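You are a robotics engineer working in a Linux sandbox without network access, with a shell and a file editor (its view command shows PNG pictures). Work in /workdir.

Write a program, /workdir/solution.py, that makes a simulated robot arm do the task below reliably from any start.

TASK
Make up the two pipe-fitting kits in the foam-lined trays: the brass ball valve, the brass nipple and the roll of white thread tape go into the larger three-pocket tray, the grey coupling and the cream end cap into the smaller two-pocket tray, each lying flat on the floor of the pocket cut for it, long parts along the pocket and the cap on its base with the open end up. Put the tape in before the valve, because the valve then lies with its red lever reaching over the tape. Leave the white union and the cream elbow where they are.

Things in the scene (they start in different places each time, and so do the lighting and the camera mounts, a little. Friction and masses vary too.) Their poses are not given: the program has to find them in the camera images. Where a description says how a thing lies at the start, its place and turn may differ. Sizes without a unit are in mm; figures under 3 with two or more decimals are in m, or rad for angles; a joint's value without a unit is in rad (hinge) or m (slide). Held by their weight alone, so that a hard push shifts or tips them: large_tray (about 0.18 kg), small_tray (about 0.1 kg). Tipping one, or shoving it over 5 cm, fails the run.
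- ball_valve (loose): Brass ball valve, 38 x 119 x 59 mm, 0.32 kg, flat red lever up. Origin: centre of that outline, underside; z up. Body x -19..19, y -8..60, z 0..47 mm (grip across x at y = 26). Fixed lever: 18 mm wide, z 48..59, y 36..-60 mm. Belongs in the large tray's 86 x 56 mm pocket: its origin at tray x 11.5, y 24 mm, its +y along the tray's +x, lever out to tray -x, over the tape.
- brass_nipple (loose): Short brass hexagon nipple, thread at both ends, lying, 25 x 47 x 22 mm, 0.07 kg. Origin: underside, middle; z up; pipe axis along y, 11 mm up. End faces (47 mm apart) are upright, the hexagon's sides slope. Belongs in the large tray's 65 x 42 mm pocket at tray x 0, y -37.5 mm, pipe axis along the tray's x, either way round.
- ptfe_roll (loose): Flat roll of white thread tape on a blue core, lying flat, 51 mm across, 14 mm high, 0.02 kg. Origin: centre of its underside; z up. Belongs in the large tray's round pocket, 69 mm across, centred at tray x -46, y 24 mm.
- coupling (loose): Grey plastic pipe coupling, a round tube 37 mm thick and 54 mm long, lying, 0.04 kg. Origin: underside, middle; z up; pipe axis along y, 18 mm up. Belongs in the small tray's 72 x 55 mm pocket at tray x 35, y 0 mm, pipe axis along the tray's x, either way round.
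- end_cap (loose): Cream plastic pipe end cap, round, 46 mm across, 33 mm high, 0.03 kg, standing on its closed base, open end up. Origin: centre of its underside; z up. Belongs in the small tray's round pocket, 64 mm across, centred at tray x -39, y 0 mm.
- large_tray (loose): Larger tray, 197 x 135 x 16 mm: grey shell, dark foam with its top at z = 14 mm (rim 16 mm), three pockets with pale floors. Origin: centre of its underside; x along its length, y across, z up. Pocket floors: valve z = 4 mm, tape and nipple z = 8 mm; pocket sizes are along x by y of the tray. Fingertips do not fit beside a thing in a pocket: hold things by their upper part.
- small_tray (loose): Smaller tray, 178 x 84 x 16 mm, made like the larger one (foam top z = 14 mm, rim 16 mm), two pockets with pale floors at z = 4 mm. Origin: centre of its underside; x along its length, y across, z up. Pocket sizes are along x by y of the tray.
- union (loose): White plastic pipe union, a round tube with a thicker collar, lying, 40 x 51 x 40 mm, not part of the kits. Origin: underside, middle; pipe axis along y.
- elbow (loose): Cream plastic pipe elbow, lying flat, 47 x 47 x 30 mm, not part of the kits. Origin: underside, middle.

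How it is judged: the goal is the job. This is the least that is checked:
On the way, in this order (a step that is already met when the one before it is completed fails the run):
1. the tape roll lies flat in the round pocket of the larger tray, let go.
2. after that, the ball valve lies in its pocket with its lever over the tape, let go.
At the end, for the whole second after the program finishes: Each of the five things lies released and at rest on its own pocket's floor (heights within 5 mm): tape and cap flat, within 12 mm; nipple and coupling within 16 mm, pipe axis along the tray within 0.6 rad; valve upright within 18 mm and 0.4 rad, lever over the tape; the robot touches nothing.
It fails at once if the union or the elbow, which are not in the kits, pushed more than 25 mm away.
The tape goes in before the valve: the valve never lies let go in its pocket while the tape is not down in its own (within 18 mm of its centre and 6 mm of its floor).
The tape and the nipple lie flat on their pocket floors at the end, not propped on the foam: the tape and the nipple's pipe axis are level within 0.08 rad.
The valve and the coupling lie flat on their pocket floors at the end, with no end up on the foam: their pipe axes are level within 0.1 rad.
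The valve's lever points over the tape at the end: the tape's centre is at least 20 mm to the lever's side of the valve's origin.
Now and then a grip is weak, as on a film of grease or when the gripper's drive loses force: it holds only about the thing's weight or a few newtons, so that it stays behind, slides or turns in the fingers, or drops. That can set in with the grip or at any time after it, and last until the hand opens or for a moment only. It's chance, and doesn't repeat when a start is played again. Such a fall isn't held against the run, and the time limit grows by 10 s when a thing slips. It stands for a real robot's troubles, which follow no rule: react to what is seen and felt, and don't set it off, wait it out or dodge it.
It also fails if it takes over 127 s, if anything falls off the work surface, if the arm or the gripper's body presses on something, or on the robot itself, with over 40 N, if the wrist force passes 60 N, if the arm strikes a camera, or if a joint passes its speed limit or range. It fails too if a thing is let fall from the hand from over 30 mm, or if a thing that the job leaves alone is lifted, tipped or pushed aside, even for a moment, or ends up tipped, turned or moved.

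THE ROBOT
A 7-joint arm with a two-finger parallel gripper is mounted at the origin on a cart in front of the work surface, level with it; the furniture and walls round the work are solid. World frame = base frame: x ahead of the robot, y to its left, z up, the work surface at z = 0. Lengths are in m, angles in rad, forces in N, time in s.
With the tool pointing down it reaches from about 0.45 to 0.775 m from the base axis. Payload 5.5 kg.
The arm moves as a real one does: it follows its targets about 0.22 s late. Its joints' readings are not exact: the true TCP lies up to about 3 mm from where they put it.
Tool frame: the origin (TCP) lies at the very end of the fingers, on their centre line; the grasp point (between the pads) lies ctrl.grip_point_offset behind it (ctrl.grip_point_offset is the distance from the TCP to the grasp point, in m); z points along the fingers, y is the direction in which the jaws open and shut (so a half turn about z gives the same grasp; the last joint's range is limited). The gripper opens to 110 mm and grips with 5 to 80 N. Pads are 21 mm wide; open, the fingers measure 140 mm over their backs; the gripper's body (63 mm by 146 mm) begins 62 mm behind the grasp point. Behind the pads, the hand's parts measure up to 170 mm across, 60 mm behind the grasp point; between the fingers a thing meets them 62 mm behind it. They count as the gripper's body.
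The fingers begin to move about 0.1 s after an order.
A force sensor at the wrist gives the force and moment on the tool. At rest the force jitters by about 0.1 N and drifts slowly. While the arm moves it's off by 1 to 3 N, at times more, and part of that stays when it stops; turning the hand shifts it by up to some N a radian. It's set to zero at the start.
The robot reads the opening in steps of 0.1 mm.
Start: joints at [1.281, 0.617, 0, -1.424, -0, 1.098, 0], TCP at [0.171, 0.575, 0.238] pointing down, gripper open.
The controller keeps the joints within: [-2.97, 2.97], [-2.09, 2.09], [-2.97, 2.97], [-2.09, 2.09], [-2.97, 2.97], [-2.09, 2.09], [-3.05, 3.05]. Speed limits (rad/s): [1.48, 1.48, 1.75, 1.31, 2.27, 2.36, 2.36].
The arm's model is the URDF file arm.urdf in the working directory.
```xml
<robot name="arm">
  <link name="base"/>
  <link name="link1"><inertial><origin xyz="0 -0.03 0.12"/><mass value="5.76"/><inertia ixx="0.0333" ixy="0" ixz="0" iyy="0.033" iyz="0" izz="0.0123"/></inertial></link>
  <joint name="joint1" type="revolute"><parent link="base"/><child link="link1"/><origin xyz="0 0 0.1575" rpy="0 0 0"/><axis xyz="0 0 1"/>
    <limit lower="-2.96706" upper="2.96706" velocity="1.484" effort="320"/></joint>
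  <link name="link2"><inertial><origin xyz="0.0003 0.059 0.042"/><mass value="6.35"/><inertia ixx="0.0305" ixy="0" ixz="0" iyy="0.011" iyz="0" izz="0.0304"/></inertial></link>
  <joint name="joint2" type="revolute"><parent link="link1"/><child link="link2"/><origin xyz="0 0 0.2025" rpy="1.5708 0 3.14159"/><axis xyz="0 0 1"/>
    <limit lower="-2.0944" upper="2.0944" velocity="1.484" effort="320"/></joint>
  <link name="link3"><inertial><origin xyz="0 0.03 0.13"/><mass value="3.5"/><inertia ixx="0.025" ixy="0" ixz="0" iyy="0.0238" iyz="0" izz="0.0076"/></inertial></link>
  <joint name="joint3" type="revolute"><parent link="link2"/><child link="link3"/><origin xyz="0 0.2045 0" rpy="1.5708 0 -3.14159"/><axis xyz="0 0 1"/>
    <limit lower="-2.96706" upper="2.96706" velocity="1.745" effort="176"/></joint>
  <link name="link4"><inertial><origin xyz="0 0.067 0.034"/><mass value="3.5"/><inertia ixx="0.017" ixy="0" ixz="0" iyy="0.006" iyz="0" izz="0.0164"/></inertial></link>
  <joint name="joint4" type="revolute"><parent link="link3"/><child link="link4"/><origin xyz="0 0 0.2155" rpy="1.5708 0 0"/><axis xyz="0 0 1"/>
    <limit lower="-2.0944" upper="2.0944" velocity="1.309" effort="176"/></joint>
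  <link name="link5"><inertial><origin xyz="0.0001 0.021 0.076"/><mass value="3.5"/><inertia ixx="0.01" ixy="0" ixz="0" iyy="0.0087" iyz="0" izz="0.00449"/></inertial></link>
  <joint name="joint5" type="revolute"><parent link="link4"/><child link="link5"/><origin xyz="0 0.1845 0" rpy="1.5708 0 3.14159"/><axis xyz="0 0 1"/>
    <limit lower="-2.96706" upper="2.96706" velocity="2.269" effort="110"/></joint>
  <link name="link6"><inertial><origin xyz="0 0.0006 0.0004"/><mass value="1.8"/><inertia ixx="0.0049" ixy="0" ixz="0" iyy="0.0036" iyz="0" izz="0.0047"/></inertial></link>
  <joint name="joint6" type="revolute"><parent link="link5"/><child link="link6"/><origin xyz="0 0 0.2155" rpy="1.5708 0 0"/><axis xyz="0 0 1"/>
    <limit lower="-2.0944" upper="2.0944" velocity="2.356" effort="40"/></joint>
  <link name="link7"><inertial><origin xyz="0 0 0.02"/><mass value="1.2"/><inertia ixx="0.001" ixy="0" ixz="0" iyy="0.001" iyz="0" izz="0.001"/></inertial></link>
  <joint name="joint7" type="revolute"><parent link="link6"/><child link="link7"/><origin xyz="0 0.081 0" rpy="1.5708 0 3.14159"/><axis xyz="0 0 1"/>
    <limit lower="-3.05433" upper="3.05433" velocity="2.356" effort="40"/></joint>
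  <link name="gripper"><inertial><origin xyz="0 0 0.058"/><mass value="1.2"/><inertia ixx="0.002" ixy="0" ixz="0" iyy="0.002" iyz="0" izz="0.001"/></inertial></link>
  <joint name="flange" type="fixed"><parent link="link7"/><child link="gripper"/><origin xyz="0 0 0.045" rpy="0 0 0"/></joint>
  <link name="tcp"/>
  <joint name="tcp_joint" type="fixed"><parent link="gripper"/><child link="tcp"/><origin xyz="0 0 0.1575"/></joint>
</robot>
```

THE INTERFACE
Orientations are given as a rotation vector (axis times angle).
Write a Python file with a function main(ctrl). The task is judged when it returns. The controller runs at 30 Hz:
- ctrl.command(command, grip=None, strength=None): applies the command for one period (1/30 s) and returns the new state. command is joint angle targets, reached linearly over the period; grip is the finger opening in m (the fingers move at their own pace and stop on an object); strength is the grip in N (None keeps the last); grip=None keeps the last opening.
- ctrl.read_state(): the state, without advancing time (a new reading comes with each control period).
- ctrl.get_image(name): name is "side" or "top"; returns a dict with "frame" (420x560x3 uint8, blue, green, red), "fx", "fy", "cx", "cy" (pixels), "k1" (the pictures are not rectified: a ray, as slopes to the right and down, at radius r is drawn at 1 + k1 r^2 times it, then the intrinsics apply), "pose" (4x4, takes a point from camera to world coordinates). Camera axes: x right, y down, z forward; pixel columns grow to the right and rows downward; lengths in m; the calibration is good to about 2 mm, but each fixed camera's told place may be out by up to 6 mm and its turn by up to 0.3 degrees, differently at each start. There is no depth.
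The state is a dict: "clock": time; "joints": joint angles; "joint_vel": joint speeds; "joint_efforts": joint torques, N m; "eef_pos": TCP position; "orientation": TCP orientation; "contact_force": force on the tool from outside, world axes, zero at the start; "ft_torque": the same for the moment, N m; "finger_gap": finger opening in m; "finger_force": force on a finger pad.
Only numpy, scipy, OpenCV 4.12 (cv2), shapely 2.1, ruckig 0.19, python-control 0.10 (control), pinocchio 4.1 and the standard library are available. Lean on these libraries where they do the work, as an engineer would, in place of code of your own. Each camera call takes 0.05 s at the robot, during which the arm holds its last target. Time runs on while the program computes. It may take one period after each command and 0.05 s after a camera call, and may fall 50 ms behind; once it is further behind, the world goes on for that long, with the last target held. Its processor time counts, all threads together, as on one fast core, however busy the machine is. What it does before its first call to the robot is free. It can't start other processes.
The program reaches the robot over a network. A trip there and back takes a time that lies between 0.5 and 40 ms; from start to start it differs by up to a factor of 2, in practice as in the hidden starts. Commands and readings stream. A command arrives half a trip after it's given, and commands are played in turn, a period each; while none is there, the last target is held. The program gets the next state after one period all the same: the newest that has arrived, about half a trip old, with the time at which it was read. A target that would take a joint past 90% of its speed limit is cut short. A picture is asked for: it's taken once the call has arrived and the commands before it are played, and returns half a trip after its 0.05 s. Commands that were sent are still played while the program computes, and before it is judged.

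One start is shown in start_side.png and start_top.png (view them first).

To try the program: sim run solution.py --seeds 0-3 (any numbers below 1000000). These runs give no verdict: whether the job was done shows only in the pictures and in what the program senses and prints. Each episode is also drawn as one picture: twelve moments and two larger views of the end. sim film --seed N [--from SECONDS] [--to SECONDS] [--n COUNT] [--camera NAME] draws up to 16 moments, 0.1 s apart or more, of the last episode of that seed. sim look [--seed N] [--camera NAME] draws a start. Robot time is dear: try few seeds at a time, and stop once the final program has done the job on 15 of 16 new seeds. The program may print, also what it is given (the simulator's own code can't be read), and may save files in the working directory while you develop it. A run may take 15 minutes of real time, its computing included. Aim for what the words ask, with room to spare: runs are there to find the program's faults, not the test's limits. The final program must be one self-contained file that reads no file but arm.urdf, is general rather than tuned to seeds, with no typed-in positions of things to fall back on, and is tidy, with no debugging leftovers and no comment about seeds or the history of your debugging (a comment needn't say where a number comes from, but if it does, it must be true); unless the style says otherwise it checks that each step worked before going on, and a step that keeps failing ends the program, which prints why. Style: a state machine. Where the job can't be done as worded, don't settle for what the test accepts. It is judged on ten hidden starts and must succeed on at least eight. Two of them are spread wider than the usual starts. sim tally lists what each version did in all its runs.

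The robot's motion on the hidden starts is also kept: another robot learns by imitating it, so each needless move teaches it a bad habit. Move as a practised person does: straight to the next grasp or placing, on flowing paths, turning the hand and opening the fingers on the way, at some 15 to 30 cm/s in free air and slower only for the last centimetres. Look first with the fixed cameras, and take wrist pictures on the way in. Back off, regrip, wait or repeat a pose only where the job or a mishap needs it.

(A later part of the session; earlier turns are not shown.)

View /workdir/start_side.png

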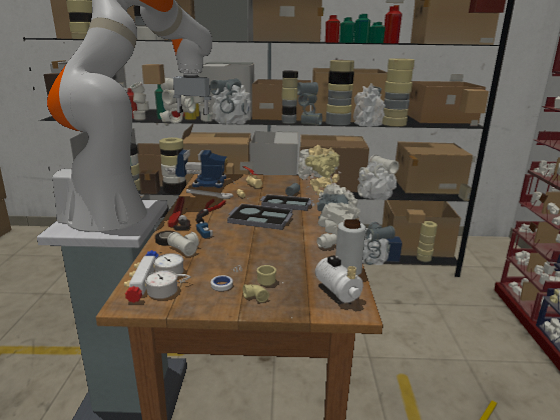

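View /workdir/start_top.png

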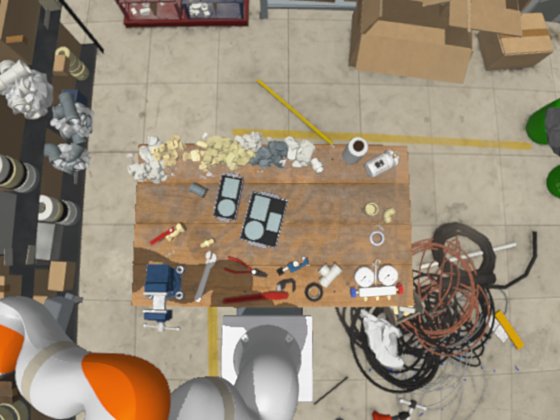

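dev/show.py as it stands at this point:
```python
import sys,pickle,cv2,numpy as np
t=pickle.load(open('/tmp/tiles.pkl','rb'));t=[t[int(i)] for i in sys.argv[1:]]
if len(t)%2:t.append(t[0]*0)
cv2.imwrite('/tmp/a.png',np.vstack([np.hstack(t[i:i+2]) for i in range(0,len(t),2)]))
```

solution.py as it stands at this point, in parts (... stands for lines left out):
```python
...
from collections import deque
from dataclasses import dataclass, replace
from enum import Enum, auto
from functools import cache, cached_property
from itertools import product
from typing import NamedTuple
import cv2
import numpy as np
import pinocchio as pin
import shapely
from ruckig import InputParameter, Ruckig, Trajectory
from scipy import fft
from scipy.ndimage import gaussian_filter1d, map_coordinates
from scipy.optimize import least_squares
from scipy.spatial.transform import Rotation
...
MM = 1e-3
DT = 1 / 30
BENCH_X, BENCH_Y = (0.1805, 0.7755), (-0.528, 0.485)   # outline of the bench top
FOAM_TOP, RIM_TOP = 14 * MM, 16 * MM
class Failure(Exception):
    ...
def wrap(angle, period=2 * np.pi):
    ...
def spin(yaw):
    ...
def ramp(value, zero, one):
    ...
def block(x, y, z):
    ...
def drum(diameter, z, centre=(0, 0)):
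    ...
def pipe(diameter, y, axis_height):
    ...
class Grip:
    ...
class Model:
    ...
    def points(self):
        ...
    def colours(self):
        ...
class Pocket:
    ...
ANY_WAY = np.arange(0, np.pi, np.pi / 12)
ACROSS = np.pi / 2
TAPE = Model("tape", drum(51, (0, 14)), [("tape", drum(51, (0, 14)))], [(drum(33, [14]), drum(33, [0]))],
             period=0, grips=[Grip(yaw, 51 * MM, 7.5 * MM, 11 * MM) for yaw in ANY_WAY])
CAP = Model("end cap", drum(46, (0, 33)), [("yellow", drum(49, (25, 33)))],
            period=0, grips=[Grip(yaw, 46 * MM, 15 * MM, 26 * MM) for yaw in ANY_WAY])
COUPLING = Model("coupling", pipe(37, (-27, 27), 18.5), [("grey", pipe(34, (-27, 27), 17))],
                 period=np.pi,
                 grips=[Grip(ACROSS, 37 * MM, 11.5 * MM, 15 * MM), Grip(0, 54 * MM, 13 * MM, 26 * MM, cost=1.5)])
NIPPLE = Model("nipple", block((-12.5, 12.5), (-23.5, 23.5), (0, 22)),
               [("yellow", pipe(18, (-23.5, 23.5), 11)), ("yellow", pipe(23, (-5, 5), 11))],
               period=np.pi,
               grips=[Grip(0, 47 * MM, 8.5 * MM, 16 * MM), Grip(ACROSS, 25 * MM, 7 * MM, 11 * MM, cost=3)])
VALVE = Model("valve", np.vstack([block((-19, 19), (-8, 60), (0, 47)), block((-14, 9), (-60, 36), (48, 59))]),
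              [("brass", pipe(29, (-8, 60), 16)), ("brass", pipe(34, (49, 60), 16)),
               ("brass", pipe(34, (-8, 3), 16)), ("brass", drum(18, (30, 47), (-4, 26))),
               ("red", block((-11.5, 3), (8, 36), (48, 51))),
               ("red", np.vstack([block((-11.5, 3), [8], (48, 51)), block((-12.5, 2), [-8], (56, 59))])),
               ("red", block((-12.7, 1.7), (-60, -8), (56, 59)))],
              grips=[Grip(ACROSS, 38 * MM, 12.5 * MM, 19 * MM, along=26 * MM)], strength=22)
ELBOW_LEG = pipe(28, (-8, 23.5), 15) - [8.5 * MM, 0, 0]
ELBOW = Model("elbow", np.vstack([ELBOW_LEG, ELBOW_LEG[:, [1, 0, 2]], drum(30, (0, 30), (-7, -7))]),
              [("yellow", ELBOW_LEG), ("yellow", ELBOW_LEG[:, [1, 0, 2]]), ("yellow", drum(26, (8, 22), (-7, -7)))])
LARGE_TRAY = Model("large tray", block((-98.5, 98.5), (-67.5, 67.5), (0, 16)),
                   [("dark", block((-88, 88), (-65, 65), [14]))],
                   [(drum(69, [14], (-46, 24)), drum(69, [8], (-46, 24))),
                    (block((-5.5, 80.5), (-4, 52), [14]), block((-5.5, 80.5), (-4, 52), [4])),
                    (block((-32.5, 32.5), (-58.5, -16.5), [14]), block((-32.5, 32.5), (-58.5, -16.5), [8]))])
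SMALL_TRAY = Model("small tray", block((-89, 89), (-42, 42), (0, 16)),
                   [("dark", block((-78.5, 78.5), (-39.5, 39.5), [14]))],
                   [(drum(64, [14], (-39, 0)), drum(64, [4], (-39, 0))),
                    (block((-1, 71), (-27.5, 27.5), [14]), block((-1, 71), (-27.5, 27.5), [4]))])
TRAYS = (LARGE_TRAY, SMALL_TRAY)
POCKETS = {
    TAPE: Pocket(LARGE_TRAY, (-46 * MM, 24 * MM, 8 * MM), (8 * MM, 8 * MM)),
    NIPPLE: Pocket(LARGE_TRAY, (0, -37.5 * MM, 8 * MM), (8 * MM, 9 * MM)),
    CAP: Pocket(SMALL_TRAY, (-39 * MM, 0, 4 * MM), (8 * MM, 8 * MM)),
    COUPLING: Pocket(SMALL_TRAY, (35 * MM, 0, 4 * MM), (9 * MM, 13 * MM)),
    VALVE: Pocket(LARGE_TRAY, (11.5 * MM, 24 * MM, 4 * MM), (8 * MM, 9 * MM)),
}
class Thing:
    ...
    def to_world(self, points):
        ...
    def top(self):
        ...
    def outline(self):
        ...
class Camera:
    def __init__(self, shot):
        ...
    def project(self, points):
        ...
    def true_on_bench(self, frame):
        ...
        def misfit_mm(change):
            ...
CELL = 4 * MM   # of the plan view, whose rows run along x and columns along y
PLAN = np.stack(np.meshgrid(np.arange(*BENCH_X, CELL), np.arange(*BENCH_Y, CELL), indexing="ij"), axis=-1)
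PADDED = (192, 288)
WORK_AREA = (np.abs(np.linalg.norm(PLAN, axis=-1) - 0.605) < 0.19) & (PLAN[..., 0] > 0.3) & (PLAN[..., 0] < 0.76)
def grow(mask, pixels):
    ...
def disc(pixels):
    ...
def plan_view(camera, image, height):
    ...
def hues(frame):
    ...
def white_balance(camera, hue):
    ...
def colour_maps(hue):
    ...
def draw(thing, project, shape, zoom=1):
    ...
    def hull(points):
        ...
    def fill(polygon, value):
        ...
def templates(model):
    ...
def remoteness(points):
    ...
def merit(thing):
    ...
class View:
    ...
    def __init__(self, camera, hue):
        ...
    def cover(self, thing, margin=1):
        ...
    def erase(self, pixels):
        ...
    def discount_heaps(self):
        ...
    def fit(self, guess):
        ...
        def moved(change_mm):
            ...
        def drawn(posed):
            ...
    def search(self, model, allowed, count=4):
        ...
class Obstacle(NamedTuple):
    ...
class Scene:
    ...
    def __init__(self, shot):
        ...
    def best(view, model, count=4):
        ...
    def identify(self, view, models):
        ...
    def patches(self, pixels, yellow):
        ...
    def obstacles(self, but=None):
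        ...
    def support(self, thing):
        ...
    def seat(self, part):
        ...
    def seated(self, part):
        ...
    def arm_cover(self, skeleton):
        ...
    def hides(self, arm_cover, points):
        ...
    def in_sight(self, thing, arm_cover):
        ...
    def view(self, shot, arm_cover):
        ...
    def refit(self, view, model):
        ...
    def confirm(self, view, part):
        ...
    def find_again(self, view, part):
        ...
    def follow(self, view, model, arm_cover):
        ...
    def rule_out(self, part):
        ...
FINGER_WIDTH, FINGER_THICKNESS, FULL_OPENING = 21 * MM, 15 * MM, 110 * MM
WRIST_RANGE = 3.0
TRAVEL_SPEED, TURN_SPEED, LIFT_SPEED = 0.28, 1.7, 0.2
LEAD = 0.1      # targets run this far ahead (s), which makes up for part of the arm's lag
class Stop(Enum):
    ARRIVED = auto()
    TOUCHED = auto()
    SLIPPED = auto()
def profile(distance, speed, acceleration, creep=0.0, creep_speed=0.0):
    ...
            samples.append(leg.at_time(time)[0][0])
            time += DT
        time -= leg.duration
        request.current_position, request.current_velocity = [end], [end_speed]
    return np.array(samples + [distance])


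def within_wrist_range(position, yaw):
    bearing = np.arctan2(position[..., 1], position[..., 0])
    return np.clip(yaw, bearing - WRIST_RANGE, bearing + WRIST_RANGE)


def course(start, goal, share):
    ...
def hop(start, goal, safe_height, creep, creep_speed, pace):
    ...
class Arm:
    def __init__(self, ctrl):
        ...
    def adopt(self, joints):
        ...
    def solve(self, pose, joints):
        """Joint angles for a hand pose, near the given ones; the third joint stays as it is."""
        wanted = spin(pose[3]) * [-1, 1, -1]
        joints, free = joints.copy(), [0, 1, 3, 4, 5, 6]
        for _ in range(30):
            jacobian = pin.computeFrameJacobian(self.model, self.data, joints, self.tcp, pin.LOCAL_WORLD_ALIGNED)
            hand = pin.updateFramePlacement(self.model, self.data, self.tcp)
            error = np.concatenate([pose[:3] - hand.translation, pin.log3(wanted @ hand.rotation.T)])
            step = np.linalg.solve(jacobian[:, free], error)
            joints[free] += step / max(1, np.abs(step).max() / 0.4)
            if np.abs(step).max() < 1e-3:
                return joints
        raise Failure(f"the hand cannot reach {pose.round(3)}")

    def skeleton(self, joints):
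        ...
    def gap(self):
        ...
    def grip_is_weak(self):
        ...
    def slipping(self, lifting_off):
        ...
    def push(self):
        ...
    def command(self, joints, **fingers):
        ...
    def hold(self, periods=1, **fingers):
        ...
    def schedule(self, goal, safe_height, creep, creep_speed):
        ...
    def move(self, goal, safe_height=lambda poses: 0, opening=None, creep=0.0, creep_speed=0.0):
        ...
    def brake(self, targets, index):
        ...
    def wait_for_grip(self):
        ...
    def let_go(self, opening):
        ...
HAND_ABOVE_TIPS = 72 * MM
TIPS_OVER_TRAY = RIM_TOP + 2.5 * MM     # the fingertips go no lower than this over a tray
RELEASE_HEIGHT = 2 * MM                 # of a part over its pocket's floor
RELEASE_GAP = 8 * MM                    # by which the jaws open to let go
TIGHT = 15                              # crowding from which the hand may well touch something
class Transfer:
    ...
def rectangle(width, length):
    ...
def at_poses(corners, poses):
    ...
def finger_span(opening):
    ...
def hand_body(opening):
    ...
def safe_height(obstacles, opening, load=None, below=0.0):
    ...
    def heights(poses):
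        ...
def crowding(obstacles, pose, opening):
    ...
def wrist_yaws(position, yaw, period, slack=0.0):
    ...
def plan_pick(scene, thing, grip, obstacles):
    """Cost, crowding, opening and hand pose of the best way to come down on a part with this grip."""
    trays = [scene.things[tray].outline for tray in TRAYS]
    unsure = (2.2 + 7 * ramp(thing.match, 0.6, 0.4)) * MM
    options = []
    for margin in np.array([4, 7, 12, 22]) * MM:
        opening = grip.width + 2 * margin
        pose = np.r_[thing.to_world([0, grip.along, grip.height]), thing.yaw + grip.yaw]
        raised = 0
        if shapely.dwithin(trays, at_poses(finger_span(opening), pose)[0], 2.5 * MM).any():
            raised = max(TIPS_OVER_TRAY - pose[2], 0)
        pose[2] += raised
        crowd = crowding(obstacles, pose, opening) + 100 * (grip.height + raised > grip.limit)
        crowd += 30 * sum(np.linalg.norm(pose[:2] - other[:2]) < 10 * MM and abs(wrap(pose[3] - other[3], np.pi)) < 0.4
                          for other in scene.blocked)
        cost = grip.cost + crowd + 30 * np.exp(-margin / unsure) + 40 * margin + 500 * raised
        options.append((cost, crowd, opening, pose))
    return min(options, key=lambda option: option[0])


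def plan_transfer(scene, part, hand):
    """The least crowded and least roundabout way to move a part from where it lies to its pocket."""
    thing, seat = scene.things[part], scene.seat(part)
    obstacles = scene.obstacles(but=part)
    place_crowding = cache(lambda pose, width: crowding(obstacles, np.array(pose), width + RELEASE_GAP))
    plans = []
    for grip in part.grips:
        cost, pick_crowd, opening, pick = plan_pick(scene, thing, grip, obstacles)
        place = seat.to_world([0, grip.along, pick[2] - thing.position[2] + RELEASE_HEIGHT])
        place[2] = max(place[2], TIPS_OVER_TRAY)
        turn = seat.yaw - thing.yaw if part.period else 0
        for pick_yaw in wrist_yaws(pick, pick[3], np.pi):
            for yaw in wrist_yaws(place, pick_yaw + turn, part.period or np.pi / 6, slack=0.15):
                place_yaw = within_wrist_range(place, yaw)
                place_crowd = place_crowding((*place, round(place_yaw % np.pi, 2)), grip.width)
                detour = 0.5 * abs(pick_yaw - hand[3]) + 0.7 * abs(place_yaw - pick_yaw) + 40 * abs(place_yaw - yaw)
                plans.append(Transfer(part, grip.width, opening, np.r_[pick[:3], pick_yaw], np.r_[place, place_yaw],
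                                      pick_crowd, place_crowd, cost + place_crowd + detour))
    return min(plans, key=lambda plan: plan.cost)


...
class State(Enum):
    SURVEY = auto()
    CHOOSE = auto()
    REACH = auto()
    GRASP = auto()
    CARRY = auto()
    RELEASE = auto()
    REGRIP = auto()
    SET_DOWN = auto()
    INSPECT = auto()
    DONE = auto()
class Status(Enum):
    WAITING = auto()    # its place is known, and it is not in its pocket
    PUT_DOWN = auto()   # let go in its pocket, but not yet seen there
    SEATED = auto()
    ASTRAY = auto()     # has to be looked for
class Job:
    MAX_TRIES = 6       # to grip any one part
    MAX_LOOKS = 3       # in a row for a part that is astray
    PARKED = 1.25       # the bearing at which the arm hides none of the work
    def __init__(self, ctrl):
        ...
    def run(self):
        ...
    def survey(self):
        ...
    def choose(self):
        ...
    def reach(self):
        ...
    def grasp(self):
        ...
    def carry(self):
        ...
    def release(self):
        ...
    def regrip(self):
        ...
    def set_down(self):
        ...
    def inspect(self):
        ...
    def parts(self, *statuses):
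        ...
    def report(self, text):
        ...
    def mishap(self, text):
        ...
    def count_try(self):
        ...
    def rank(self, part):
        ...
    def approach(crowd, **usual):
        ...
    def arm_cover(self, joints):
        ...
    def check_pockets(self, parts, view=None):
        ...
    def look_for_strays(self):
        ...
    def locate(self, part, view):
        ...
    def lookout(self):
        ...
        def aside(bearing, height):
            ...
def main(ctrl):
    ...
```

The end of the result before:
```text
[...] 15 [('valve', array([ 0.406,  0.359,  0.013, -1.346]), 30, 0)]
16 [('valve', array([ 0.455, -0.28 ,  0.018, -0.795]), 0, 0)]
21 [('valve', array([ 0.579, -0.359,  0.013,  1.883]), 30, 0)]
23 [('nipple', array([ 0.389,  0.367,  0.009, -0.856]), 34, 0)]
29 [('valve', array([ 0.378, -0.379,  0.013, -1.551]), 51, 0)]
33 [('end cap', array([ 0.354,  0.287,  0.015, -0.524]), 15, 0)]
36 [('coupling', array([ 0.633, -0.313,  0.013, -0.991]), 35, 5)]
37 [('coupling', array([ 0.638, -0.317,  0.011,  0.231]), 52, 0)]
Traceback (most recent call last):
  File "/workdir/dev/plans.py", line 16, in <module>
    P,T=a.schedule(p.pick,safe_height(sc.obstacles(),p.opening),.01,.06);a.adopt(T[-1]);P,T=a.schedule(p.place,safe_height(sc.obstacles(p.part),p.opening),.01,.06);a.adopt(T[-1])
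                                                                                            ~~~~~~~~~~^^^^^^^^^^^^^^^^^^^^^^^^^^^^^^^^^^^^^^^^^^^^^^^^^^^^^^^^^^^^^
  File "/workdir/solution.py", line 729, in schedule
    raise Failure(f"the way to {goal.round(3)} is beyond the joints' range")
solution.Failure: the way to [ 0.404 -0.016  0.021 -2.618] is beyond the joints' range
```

```bash
cd /workdir; python3 - <<'E'
s=open('solution.py').read()
def rep(a,b):
    global s
    assert s.count(a)==1,a
    s=s.replace(a,b)
rep('''def within_wrist_range(''','''def lean(position):
    """Close to the base the elbow is at its limit, and the wrist has to lean outward by this angle."""
    return np.logaddexp(0, (0.42 - np.hypot(*position[:2])) / 0.004) * 0.004 / 0.28


def within_wrist_range(''')
rep('''        wanted = spin(pose[3]) * [-1, 1, -1]
''','''        sideways = np.array([-pose[1], pose[0], 0]) / np.hypot(*pose[:2])
        wanted = pin.exp3(lean(pose) * sideways) @ spin(pose[3]) * [-1, 1, -1]
''')
rep('''        pose[2] += raised
''','''        pose[2] += raised + lean(pose) * opening / 2
''')
rep('''        place[2] = max(place[2], TIPS_OVER_TRAY)
''','''        place[2] = max(place[2], TIPS_OVER_TRAY) + lean(place) * grip.width / 2
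''')
open('solution.py','w').write(s)
E
python3 dev/plans.py; python3 dev/show.py 12 15 21 23 29 36 37 33
```

View /tmp/a.png

```text
12 [('coupling', array([ 0.377,  0.415,  0.013, -0.148]), 21, 5)]
15 [('valve', array([ 0.406,  0.359,  0.013, -1.346]), 30, 0)]
16 [('valve', array([ 0.455, -0.28 ,  0.019, -0.795]), 0, 0)]
21 [('valve', array([ 0.579, -0.359,  0.013,  1.883]), 30, 0)]
23 [('nipple', array([ 0.389,  0.367,  0.009, -0.856]), 34, 0)]
29 [('valve', array([ 0.378, -0.379,  0.013, -1.551]), 51, 0)]
33 [('end cap', array([ 0.354,  0.287,  0.015, -0.524]), 15, 0)]
36 [('coupling', array([ 0.633, -0.313,  0.013, -0.991]), 35, 5)]
37 [('coupling', array([ 0.638, -0.317,  0.011,  0.231]), 52, 0)]
46 [('valve', array([ 0.65 , -0.174,  0.018,  1.497]), 0, 0)]
63 [('nipple', array([0.386, 0.361, 0.009, 0.71 ]), 36, 0)]
64 [('nipple', array([ 0.625, -0.317,  0.009, -1.196]), 31, 0)]
67 [('valve', array([ 0.724, -0.09 ,  0.013, -0.027]), 89, 0)]
73 [('valve', array([ 0.589, -0.381,  0.013, -1.95 ]), 41, 0)]
87 [('valve', array([ 0.393,  0.425,  0.013, -1.514]), 42, 0)]
89 [('coupling', array([ 0.612, -0.294,  0.018,  0.69 ]), 1, 0)]
```

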